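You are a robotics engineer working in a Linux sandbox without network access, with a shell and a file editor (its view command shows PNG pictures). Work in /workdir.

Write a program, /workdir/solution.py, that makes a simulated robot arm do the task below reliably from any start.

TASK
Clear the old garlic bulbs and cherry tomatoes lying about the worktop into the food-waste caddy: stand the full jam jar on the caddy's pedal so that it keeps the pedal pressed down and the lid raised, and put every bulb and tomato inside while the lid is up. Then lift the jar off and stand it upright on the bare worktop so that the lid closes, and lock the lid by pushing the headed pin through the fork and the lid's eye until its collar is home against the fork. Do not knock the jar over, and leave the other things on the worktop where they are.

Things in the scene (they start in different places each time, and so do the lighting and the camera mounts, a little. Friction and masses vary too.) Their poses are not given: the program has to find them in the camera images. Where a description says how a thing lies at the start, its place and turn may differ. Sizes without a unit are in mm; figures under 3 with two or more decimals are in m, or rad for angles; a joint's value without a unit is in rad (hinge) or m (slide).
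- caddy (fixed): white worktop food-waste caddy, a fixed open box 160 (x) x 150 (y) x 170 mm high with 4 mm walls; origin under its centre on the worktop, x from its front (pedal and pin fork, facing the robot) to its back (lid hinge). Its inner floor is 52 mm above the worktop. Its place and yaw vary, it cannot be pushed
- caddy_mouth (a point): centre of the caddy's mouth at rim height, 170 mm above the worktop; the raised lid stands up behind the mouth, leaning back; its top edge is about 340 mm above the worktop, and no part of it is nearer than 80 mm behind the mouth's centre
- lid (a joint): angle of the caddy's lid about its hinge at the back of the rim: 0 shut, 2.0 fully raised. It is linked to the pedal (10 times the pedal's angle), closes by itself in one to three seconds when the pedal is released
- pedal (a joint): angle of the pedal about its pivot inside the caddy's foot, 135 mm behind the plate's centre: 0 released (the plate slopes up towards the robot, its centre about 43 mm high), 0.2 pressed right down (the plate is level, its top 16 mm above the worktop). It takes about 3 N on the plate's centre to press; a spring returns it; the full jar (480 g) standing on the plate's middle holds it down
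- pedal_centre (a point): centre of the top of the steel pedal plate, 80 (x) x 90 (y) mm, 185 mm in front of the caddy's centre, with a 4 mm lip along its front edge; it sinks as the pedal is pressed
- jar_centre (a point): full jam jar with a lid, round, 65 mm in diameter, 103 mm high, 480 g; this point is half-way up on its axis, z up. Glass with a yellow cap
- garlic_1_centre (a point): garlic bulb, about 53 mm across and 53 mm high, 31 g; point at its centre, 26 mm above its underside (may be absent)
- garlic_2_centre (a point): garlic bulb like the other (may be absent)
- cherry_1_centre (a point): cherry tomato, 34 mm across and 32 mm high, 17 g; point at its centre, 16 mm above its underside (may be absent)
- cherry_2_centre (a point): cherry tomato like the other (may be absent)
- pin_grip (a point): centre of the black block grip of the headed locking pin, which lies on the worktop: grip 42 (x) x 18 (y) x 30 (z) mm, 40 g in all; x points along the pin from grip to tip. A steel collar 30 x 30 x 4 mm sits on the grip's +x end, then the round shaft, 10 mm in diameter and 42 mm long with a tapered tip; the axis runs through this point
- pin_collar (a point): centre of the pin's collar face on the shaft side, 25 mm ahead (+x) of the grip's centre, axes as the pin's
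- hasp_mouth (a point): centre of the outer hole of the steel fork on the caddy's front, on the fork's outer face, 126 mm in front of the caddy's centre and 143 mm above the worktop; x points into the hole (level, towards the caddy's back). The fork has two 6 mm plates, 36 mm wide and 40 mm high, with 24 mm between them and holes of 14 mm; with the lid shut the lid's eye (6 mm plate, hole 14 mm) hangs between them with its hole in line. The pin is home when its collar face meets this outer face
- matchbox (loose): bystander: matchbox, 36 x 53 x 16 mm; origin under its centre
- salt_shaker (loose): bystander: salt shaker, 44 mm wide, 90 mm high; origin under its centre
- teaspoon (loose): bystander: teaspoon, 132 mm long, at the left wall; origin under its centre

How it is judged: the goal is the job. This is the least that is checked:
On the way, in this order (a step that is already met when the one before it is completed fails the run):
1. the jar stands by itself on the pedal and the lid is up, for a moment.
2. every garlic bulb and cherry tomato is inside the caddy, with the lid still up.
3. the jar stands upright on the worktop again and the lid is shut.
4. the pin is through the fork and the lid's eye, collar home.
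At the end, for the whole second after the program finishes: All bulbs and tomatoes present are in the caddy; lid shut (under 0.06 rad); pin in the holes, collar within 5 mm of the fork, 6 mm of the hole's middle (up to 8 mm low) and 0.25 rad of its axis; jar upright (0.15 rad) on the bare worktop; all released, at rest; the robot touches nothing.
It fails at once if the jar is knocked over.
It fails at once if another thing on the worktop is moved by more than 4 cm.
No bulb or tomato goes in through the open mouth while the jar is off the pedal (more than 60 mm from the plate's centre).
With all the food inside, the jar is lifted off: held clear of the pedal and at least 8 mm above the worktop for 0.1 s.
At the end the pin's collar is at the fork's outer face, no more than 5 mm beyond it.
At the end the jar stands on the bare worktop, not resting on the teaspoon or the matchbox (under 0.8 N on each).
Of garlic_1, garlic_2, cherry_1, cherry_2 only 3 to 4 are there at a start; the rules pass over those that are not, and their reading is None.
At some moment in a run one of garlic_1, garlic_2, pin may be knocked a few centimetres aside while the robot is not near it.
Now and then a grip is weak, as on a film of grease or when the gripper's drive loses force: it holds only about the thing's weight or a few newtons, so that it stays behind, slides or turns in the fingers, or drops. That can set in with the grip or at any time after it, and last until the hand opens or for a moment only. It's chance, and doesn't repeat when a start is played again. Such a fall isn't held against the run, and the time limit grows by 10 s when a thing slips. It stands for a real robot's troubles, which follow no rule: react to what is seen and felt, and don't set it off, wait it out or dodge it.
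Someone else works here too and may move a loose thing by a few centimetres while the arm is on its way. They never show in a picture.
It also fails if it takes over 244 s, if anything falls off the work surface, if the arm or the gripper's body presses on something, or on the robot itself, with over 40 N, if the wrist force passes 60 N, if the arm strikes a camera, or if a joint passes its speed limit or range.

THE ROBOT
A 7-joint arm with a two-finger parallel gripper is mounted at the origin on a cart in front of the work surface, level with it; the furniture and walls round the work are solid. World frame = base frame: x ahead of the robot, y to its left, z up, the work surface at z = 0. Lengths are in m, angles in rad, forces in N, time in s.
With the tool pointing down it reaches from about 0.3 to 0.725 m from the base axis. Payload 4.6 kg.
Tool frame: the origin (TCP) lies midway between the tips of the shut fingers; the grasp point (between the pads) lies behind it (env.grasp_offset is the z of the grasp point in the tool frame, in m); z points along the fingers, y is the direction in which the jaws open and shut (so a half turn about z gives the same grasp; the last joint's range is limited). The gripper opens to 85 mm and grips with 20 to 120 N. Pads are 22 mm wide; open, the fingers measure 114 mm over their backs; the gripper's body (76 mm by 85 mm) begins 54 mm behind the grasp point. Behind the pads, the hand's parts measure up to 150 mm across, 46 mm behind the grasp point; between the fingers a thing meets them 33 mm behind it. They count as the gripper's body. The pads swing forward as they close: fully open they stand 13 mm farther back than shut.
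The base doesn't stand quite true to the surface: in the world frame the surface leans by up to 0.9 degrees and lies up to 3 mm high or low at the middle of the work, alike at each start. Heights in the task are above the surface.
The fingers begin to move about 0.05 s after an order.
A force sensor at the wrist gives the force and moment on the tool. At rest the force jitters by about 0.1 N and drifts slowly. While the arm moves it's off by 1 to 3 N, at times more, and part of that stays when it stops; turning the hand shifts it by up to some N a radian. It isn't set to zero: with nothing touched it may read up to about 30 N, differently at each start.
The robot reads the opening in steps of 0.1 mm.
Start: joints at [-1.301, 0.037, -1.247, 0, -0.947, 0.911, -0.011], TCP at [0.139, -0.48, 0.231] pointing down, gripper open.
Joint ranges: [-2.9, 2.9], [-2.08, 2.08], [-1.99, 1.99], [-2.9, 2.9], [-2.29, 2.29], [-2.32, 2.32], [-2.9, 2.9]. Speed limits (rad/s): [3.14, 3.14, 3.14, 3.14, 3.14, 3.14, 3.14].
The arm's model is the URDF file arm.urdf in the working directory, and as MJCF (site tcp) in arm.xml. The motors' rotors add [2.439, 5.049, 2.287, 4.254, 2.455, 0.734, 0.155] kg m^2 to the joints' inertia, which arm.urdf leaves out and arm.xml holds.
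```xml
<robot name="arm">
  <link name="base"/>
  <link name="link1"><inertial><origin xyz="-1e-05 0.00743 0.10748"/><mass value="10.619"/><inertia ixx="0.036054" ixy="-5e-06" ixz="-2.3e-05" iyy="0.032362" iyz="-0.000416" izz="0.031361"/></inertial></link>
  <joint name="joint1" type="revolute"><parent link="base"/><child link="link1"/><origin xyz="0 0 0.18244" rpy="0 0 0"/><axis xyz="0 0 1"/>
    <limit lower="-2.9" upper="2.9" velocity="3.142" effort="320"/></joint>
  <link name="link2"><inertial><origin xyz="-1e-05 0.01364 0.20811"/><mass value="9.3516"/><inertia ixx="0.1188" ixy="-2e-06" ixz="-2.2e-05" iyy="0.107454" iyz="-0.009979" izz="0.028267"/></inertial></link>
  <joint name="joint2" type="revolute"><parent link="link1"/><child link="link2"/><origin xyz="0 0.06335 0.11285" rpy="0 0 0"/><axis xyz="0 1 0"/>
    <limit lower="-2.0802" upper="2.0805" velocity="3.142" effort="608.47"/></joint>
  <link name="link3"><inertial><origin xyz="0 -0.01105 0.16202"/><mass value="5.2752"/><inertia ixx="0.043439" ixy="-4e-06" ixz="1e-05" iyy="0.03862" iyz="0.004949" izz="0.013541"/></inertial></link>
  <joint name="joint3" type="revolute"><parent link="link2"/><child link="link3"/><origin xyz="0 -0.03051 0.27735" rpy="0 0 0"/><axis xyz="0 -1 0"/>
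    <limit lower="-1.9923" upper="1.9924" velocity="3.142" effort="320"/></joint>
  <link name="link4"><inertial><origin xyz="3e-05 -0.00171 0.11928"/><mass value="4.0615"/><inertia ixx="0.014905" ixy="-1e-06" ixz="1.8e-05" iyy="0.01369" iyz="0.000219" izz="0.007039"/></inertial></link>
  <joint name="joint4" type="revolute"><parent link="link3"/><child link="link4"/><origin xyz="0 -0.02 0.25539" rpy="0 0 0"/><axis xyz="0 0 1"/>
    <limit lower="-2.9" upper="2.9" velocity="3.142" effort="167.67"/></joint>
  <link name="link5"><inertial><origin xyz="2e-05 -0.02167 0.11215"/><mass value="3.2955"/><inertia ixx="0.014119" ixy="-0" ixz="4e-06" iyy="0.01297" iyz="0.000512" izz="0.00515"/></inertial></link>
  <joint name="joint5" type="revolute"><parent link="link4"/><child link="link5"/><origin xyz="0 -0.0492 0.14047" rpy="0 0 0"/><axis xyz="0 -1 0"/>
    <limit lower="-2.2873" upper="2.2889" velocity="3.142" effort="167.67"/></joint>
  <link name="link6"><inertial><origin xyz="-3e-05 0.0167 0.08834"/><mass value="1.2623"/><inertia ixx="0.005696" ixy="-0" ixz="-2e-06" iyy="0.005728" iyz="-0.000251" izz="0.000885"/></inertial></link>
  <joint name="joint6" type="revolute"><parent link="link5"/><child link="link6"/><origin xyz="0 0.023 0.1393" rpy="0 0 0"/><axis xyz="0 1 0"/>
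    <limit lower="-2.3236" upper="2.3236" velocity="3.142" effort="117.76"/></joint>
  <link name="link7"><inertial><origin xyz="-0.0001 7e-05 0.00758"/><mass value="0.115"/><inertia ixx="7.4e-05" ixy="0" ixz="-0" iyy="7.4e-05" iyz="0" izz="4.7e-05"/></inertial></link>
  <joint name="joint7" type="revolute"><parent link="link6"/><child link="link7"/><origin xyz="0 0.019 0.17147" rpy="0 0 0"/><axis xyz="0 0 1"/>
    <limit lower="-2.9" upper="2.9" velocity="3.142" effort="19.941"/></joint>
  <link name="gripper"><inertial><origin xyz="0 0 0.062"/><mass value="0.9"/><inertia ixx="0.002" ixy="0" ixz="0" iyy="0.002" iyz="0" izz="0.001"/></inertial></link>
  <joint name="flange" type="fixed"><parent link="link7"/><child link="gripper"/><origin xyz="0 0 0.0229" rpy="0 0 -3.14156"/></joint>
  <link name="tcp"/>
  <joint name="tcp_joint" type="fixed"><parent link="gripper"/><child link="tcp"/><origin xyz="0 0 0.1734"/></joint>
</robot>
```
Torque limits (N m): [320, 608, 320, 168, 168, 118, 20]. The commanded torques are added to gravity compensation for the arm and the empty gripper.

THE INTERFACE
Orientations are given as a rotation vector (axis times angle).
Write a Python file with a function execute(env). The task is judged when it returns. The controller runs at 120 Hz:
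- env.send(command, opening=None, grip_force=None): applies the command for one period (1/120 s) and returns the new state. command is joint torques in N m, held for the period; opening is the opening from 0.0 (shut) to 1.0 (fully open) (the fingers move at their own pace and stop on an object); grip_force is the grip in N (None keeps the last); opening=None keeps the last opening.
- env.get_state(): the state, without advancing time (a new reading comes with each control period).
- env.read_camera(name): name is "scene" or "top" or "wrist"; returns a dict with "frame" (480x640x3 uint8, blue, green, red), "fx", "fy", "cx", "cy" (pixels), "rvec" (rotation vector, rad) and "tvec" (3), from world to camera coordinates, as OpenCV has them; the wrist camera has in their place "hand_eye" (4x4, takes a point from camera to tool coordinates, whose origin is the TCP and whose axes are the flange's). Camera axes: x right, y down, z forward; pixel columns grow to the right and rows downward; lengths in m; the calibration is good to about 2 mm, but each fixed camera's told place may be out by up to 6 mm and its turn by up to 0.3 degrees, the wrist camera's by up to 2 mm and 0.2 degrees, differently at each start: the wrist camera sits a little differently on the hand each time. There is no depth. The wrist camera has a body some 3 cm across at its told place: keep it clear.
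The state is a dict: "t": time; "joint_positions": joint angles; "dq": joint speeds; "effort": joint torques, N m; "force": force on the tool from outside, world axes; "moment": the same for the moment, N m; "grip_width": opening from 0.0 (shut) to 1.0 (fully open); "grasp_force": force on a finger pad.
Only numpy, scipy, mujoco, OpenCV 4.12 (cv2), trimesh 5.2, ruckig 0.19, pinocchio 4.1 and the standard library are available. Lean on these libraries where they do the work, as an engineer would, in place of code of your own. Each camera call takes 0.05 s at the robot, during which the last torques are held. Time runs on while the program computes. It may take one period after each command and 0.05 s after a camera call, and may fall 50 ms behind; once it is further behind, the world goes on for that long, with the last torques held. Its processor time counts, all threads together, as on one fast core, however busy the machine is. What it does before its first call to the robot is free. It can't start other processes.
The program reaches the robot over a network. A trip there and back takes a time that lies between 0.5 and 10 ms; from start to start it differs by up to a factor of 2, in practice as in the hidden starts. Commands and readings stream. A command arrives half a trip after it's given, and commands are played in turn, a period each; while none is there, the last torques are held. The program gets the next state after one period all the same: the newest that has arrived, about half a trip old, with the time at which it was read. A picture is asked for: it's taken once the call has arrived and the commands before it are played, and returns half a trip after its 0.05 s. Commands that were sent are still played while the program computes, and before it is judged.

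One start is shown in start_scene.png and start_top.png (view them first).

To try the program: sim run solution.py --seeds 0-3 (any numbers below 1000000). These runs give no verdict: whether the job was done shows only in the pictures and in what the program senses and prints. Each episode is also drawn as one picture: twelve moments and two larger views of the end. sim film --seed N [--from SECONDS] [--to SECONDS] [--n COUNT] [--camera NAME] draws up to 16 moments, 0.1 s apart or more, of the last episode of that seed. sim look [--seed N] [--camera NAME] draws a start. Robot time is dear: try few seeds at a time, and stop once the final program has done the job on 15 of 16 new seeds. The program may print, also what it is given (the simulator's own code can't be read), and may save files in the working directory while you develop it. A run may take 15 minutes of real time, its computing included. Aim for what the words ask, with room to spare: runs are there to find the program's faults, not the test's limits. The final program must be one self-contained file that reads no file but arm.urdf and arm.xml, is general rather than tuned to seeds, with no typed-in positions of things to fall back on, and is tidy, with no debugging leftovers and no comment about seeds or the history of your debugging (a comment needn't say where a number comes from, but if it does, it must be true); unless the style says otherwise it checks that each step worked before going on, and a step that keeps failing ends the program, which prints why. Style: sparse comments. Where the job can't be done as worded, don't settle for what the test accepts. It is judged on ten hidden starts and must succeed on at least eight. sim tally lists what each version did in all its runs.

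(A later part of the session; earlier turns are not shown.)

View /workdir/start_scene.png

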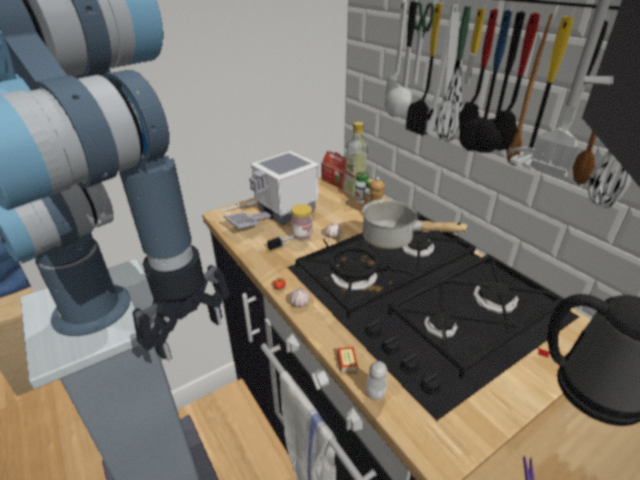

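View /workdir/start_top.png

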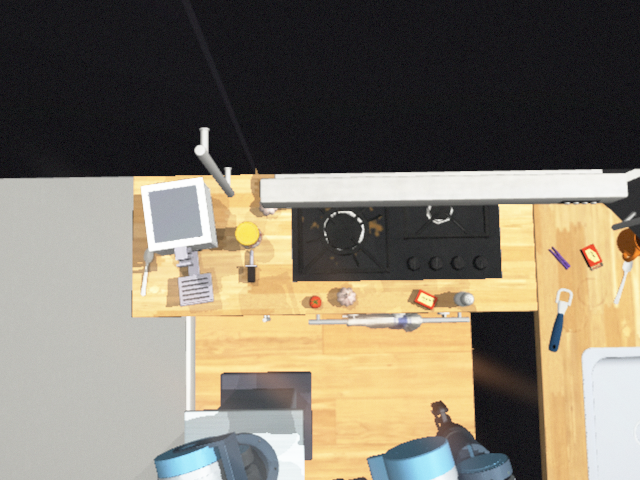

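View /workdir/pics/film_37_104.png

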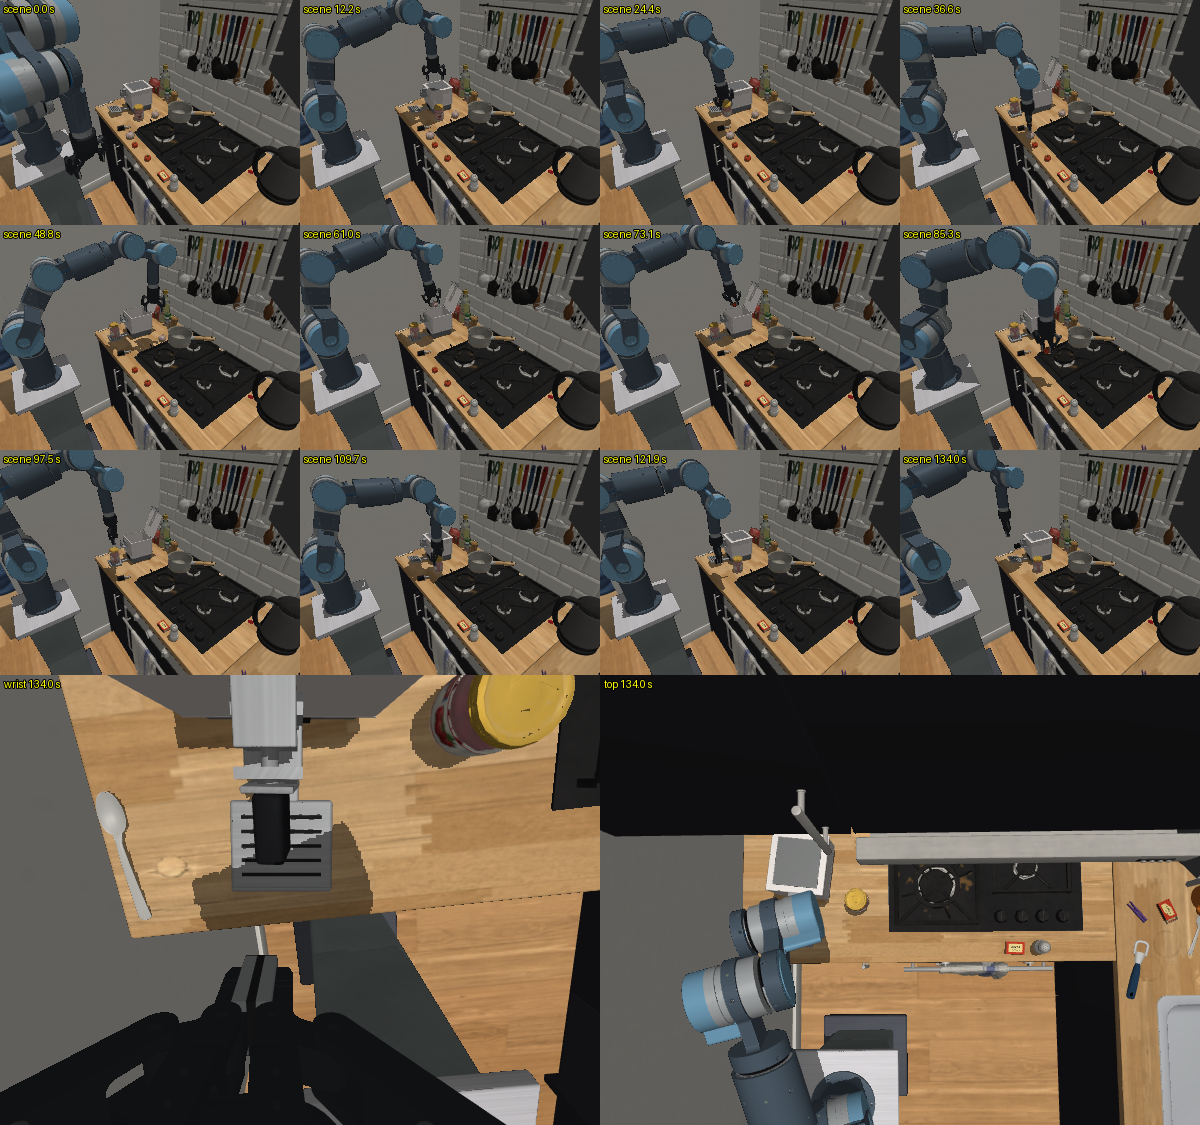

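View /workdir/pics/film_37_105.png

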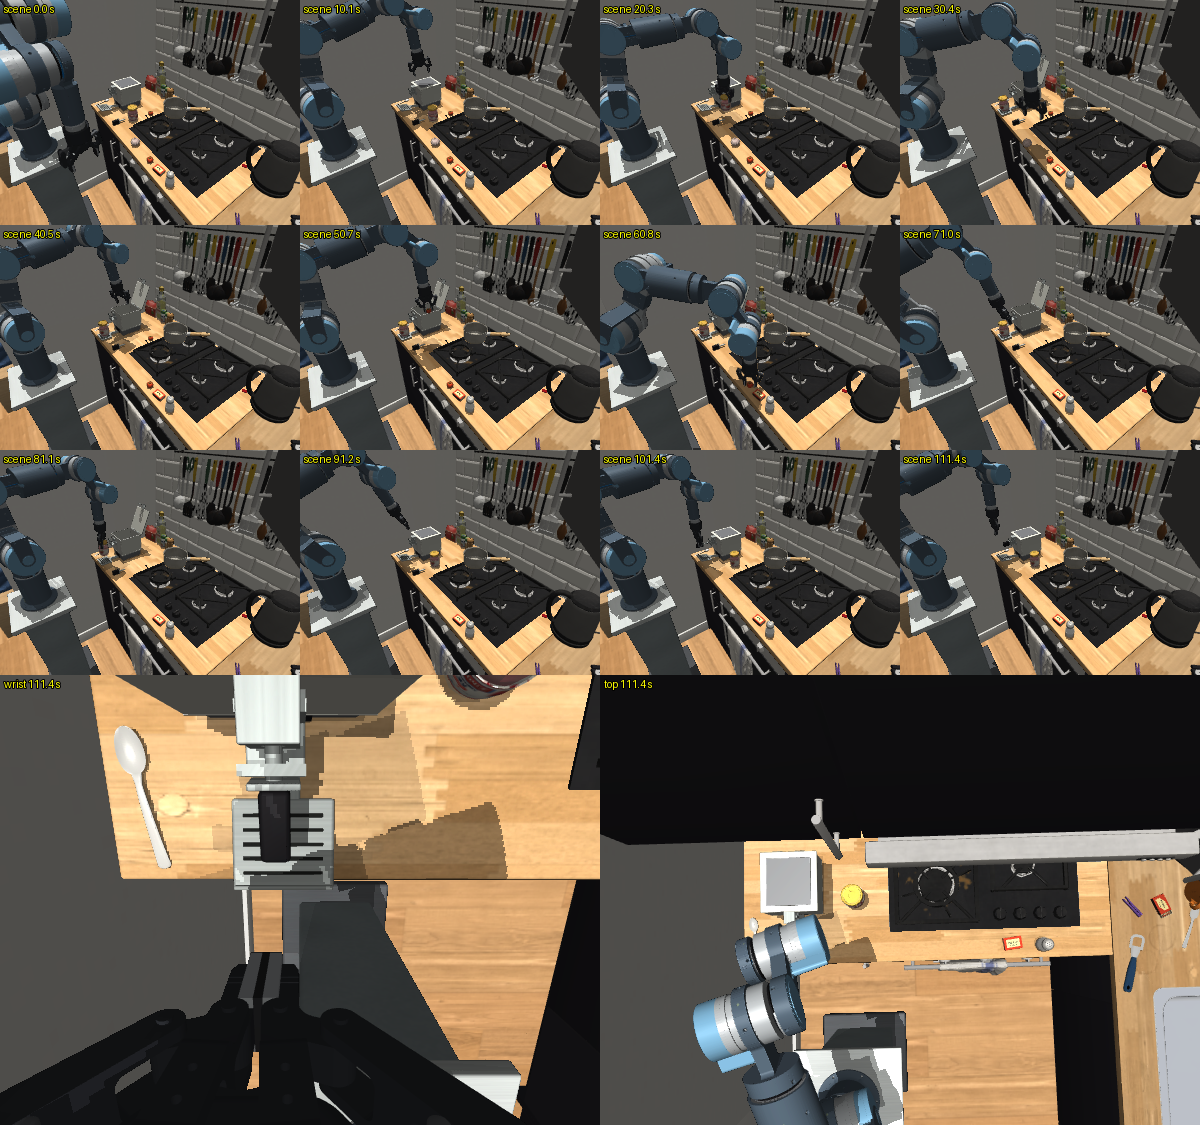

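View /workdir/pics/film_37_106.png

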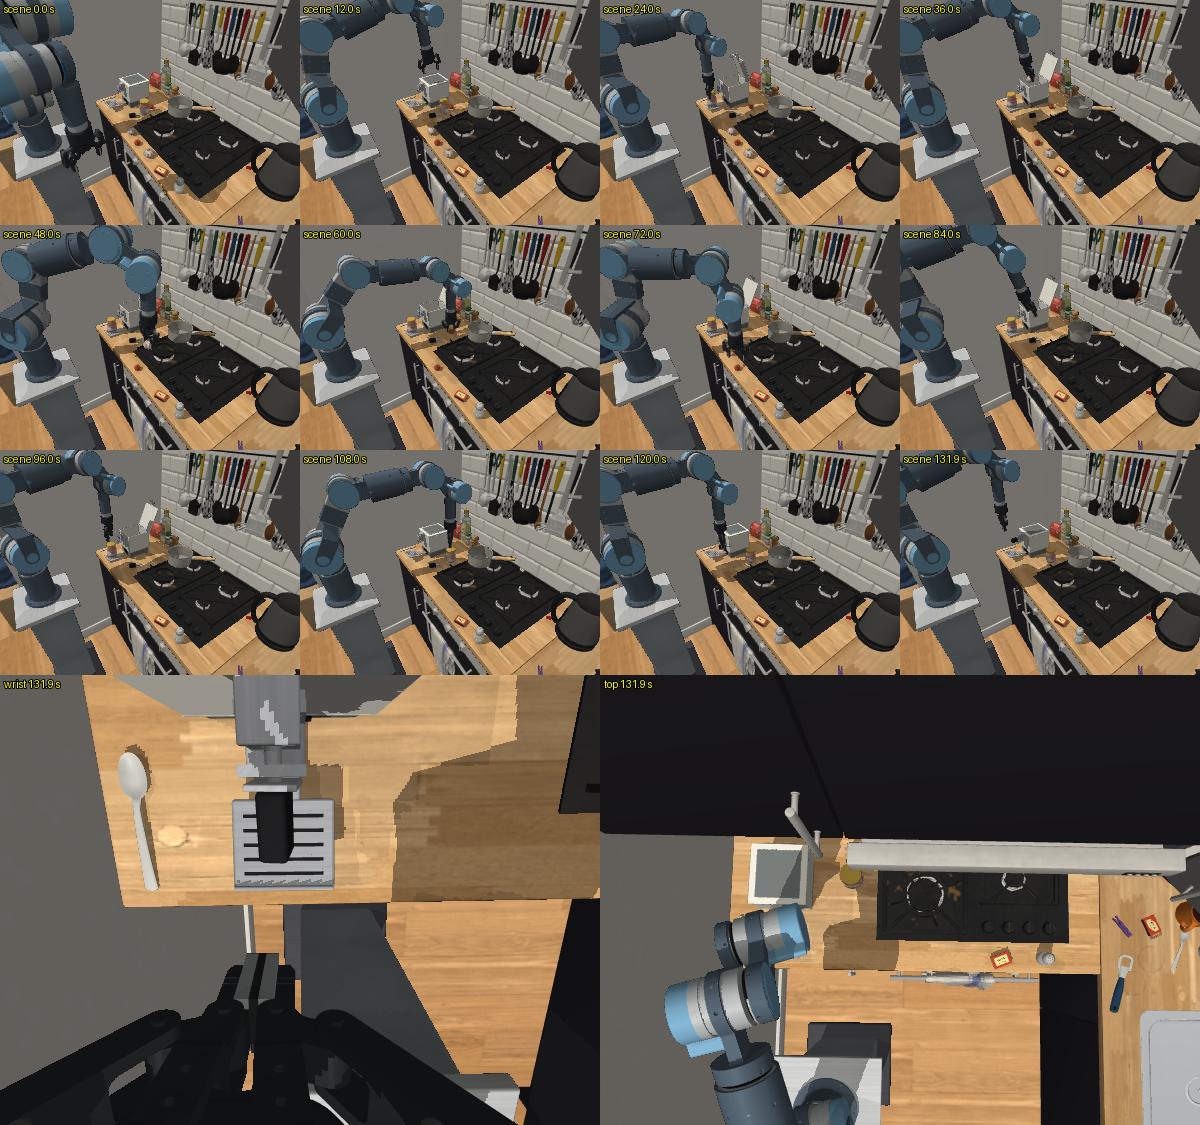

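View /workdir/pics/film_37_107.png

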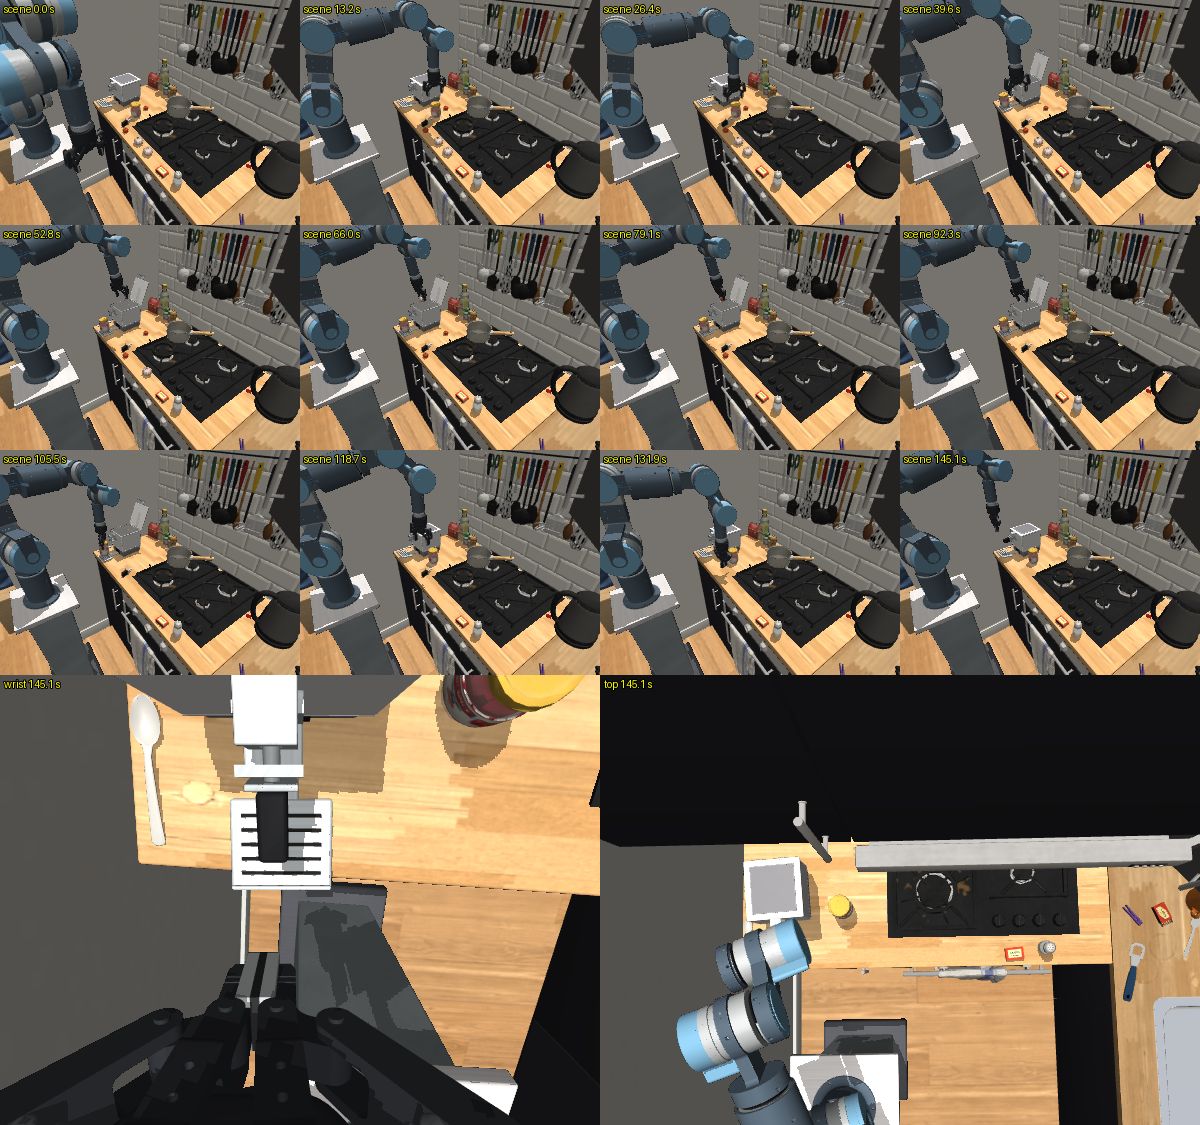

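```bash
cd /workdir && sim run solution.py --seeds 108-111 2>&1 | tail -60
```

```text
seed 108: ran (158.61 s, 3.04 s of it while the program computed)
  peaks (forces smoothed over 0.04 s; joint_speed as a share of its limit): {'wrist_N': 16.92, 'joint_speed': 0.51}; upsets: ['jam_jar was moved 27 mm at 12.1 s', 'garlic_2 knocked at 50.9 s']
  printed:
    34.1 s, clearing the food: the grip went weak
    42.2 s, clearing the food: the grip is weak
    114.5 s, taking the jar off the pedal: the grip went weak
    Done: the food is in the caddy and the lid is locked.
seed 109: ran (113.86 s, 1.45 s of it while the program computed)
  peaks (forces smoothed over 0.04 s; joint_speed as a share of its limit): {'wrist_N': 17.76, 'joint_speed': 0.52}
  printed:
    Done: the food is in the caddy and the lid is locked.
seed 110: ran (134.17 s, 2.05 s of it while the program computed)
  peaks (forces smoothed over 0.04 s; joint_speed as a share of its limit): {'wrist_N': 22.28, 'joint_speed': 0.55}; upsets: ['garlic_2 knocked at 42.4 s']
  printed:
    34.7 s, clearing the food: the grip went weak
    112.7 s, locking the lid: the grip is weak
    Done: the food is in the caddy and the lid is locked.
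seed 111: ran (118.67 s, 2.48 s of it while the program computed)
  peaks (forces smoothed over 0.04 s; joint_speed as a share of its limit): {'wrist_N': 18.21, 'joint_speed': 0.59}; upsets: ['garlic_1 knocked at 11.2 s']
  printed:
    79.9 s, taking the jar off the pedal: the grip is weak
    Done: the food is in the caddy and the lid is locked.
seed 108 drawn, picture: /workdir/pics/film_41_108.png
seed 109 drawn, picture: /workdir/pics/film_41_109.png
seed 110 drawn, picture: /workdir/pics/film_41_110.png
seed 111 drawn, picture: /workdir/pics/film_41_111.png
4 run
```

View /workdir/pics/film_41_108.png

View /workdir/pics/film_41_109.png

View /workdir/pics/film_41_110.png

View /workdir/pics/film_41_111.png

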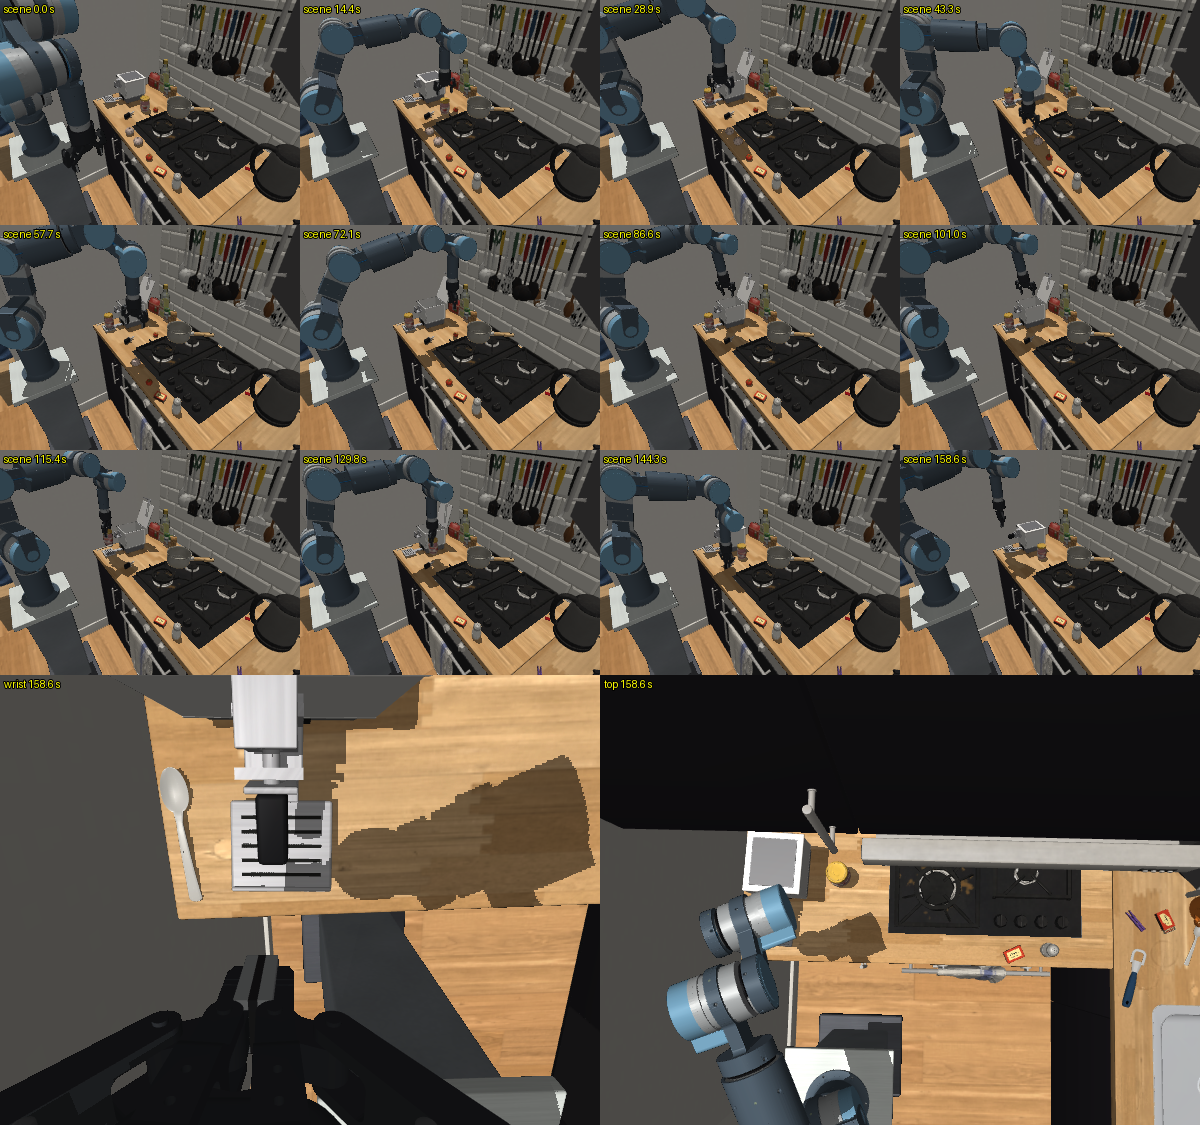

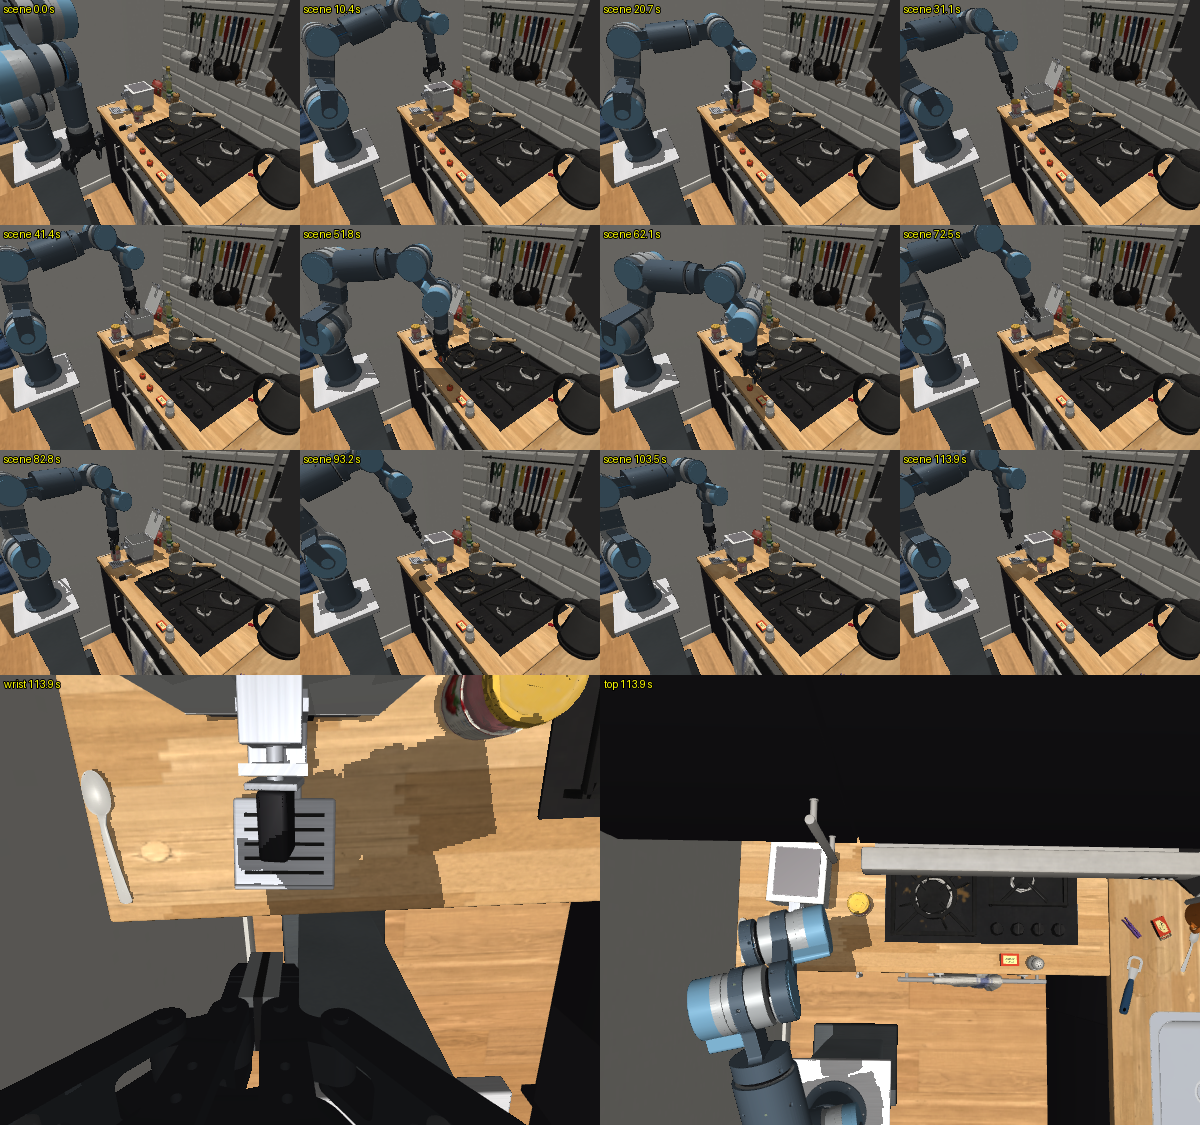

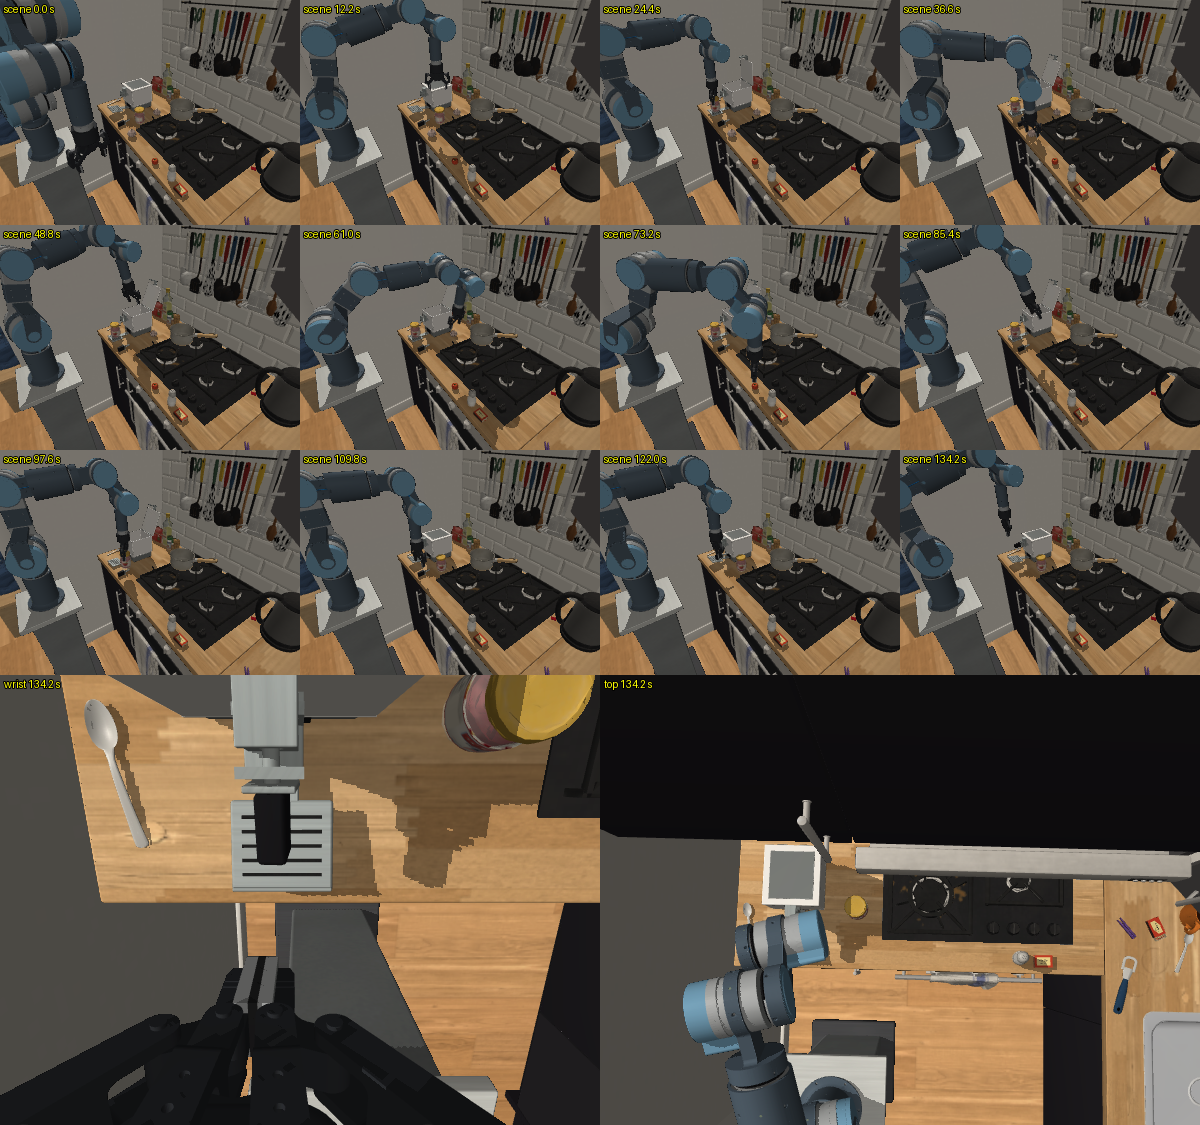

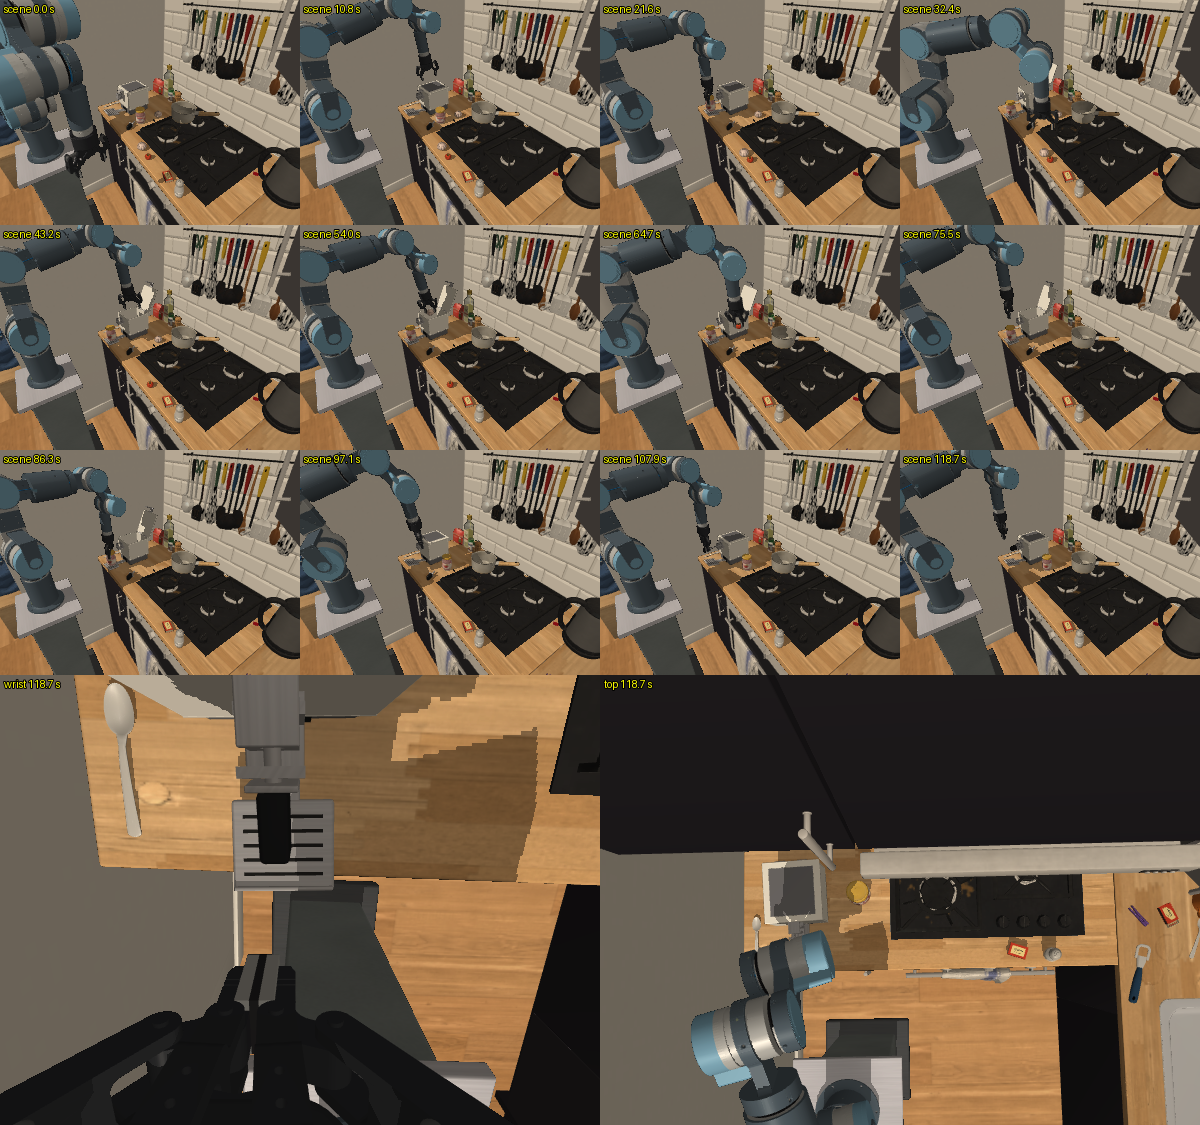

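```bash
cd /workdir && sim run solution.py --seeds 112-115 2>&1 | tail -60; sim tally | tail -4
```

```text
seed 112: ran (133.15 s, 1.88 s of it while the program computed)
  peaks (forces smoothed over 0.04 s; joint_speed as a share of its limit): {'wrist_N': 16.98, 'joint_speed': 0.52}; upsets: ['garlic_1 knocked at 46.7 s']
  printed:
    46.6 s, clearing the food: the grip is weak
    Done: the food is in the caddy and the lid is locked.
seed 113: ran (122.65 s, 1.79 s of it while the program computed)
  peaks (forces smoothed over 0.04 s; joint_speed as a share of its limit): {'wrist_N': 16.86, 'joint_speed': 0.52}
  printed:
    18.7 s, standing the jar on the pedal: the grip went weak
    Done: the food is in the caddy and the lid is locked.
seed 114: ran (124.82 s, 1.67 s of it while the program computed)
  peaks (forces smoothed over 0.04 s; joint_speed as a share of its limit): {'wrist_N': 21.43, 'joint_speed': 0.53}; upsets: ['garlic_1 knocked at 7.7 s']
  printed:
    102.6 s, locking the lid: the grip went weak
    Done: the food is in the caddy and the lid is locked.
seed 115: ran (128.34 s, 2.12 s of it while the program computed)
  peaks (forces smoothed over 0.04 s; joint_speed as a share of its limit): {'wrist_N': 19.06, 'joint_speed': 0.58}; upsets: ['garlic_1 knocked at 29.6 s']
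  printed:
    16.5 s, standing the jar on the pedal: the grip is weak
    Done: the food is in the caddy and the lid is locked.
seed 112 drawn, picture: /workdir/pics/film_45_112.png
seed 113 drawn, picture: /workdir/pics/film_45_113.png
seed 114 drawn, picture: /workdir/pics/film_45_114.png
seed 115 drawn, picture: /workdir/pics/film_45_115.png
4 run
version 10, dev.py: 2 runs, on seeds 9,13; peak wrist force 24 N, highest fall 88 mm
version 11, dev_lean.py: 1 runs, on seeds 14; peak wrist force 20 N, highest fall 88 mm
version 12, dev.py: 2 runs, on seeds 14-15; peak wrist force 19 N, highest fall 80 mm
version 13, solution.py as it stands: 16 runs, on seeds 100-115; peak wrist force 22 N, highest fall 92 mm
```

View /workdir/pics/film_45_112.png

View /workdir/pics/film_45_113.png

View /workdir/pics/film_45_114.png

View /workdir/pics/film_45_115.png

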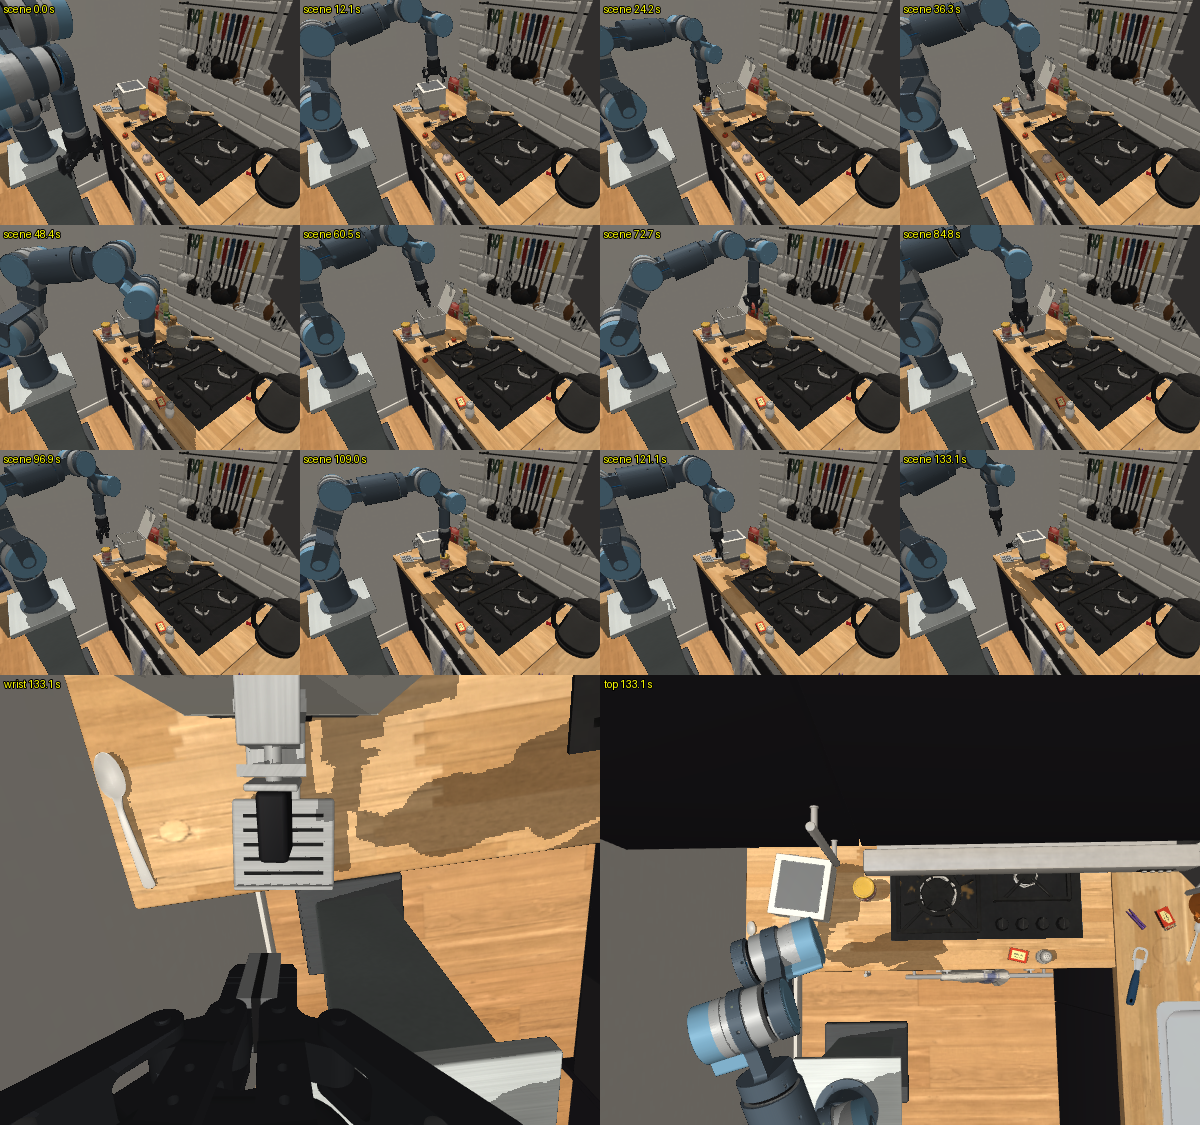

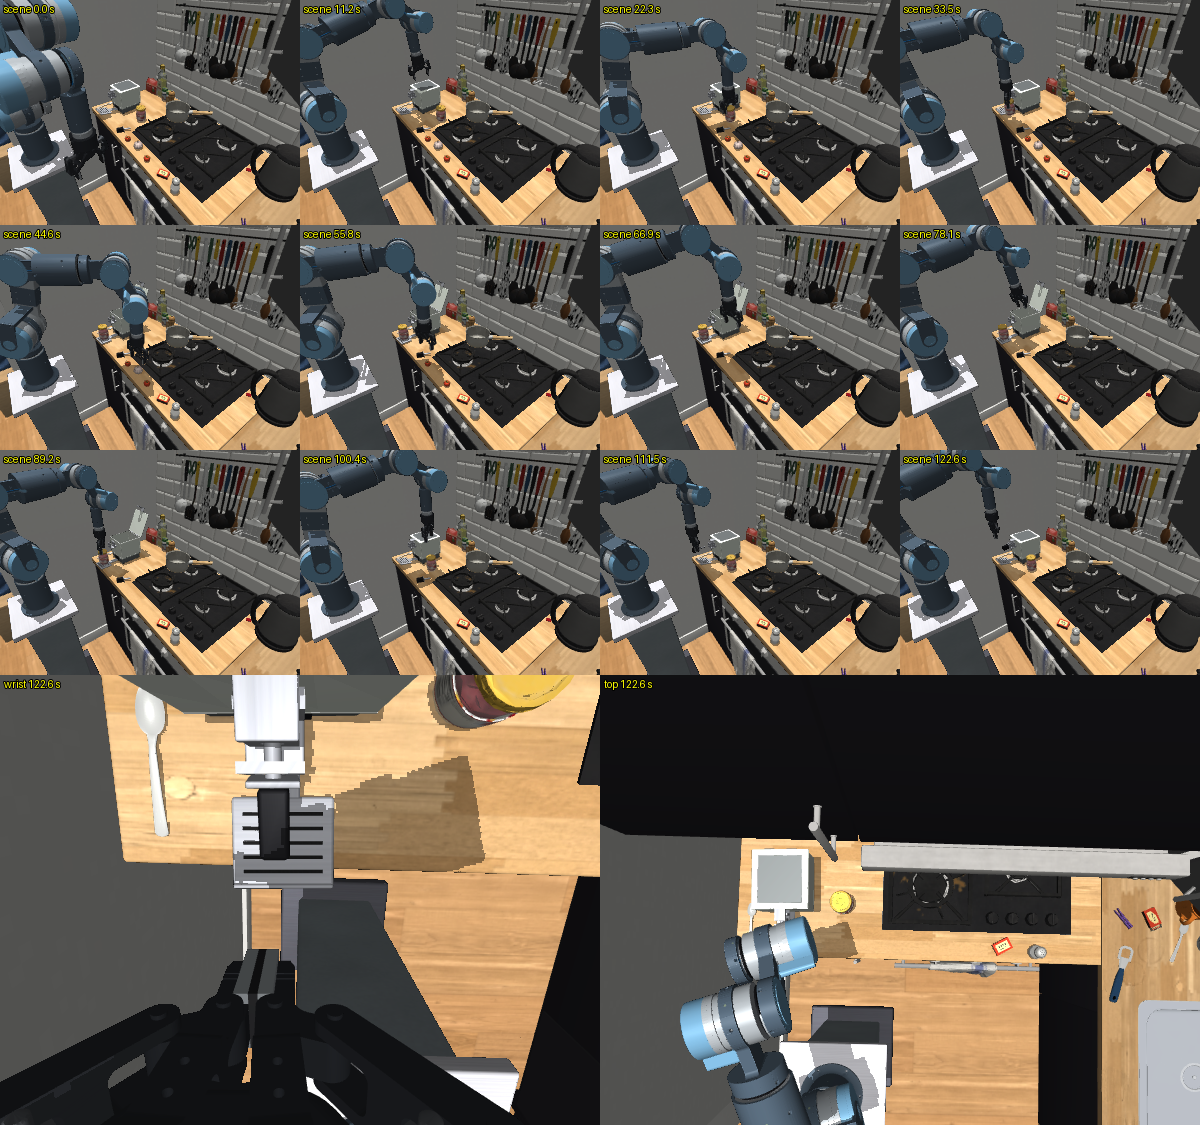

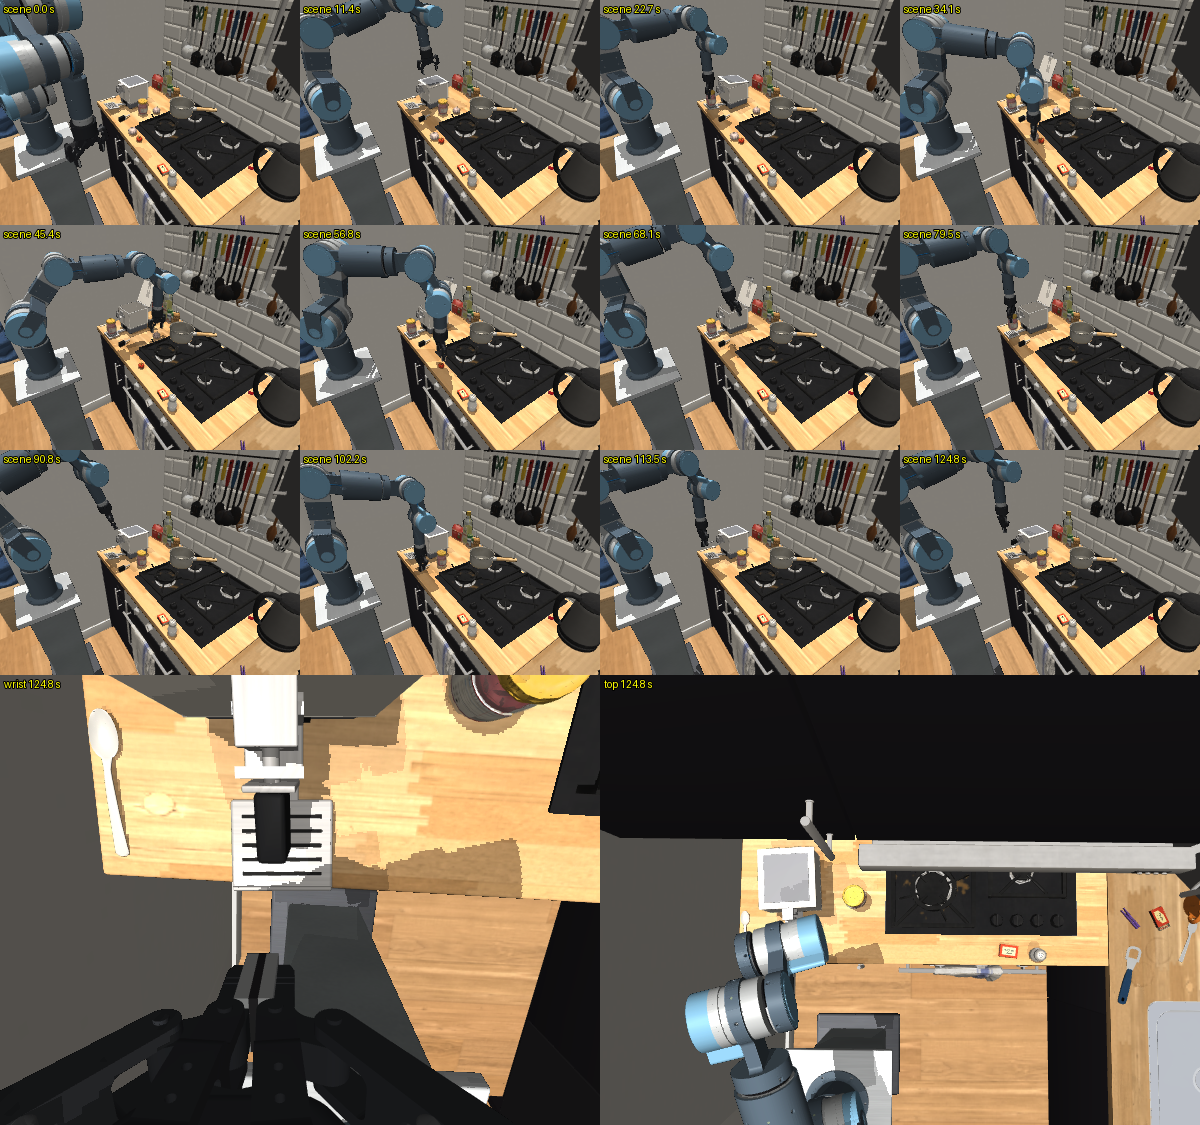

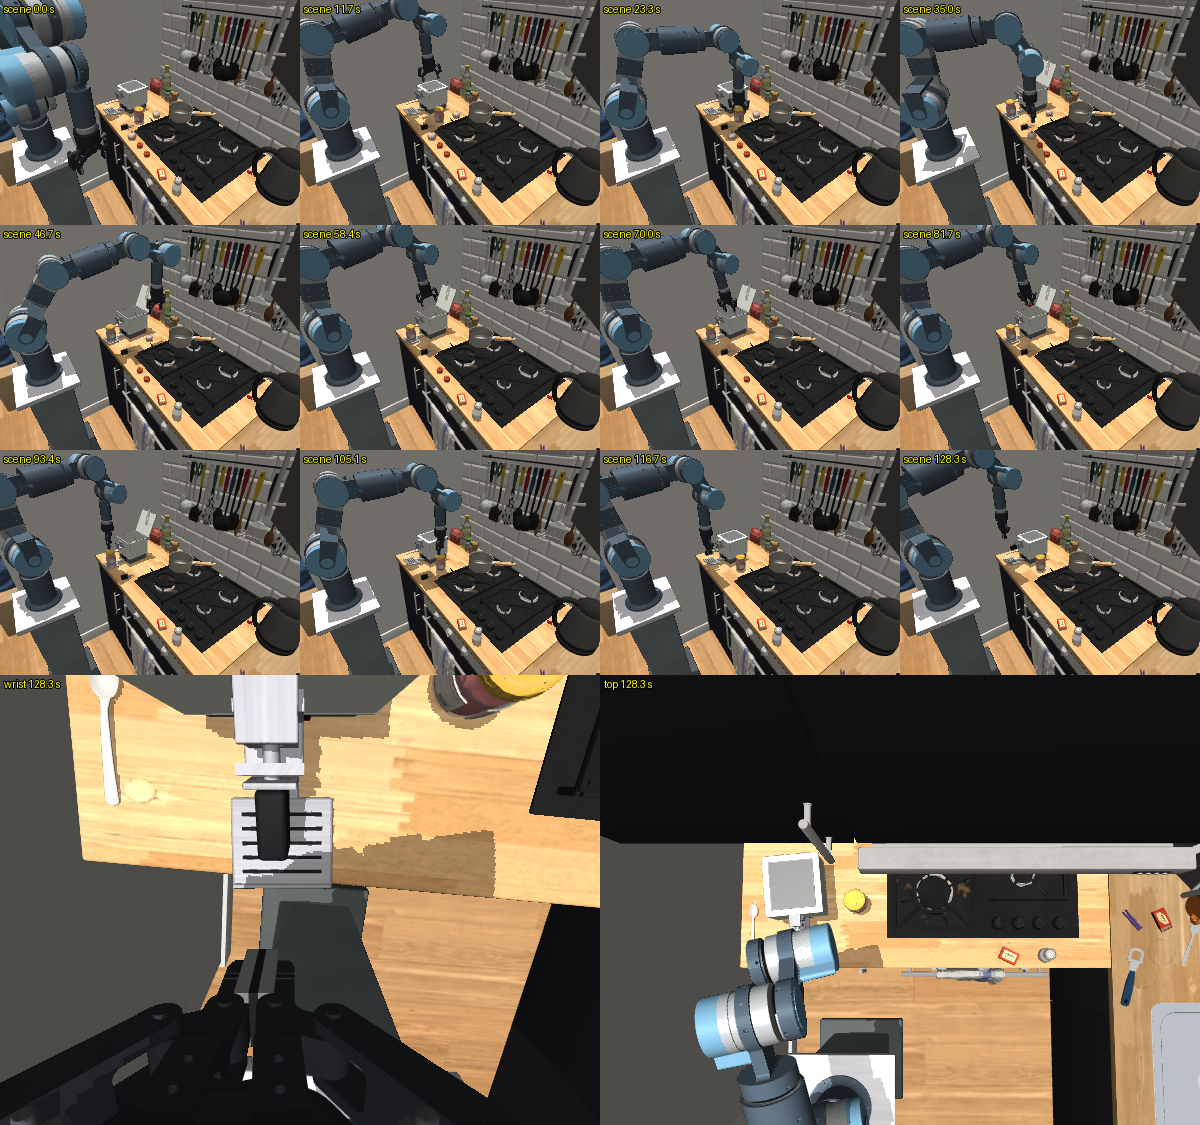

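```bash
cd /workdir && md5sum solution.py && grep -nE "seed|debug|TODO|open\(|imwrite|np\.(load|save)" solution.py; grep -n "print(\|from_xml_path" solution.py; sim tally | tail -1
```

```text
1f20612f9519afcf91c00cda96db002e  solution.py
166:        self.model = mujoco.MjModel.from_xml_path("arm.xml")
773:                print(f"{self.arm.state['t']:.1f} s, {reason}")
785:                print(f"while putting it down: {setback}")
1310:        print("Done: the food is in the caddy and the lid is locked.")
1312:        print(f"Stopped, {reason}")
version 13, solution.py as it stands: 16 runs, on seeds 100-115; peak wrist force 22 N, highest fall 92 mm
```

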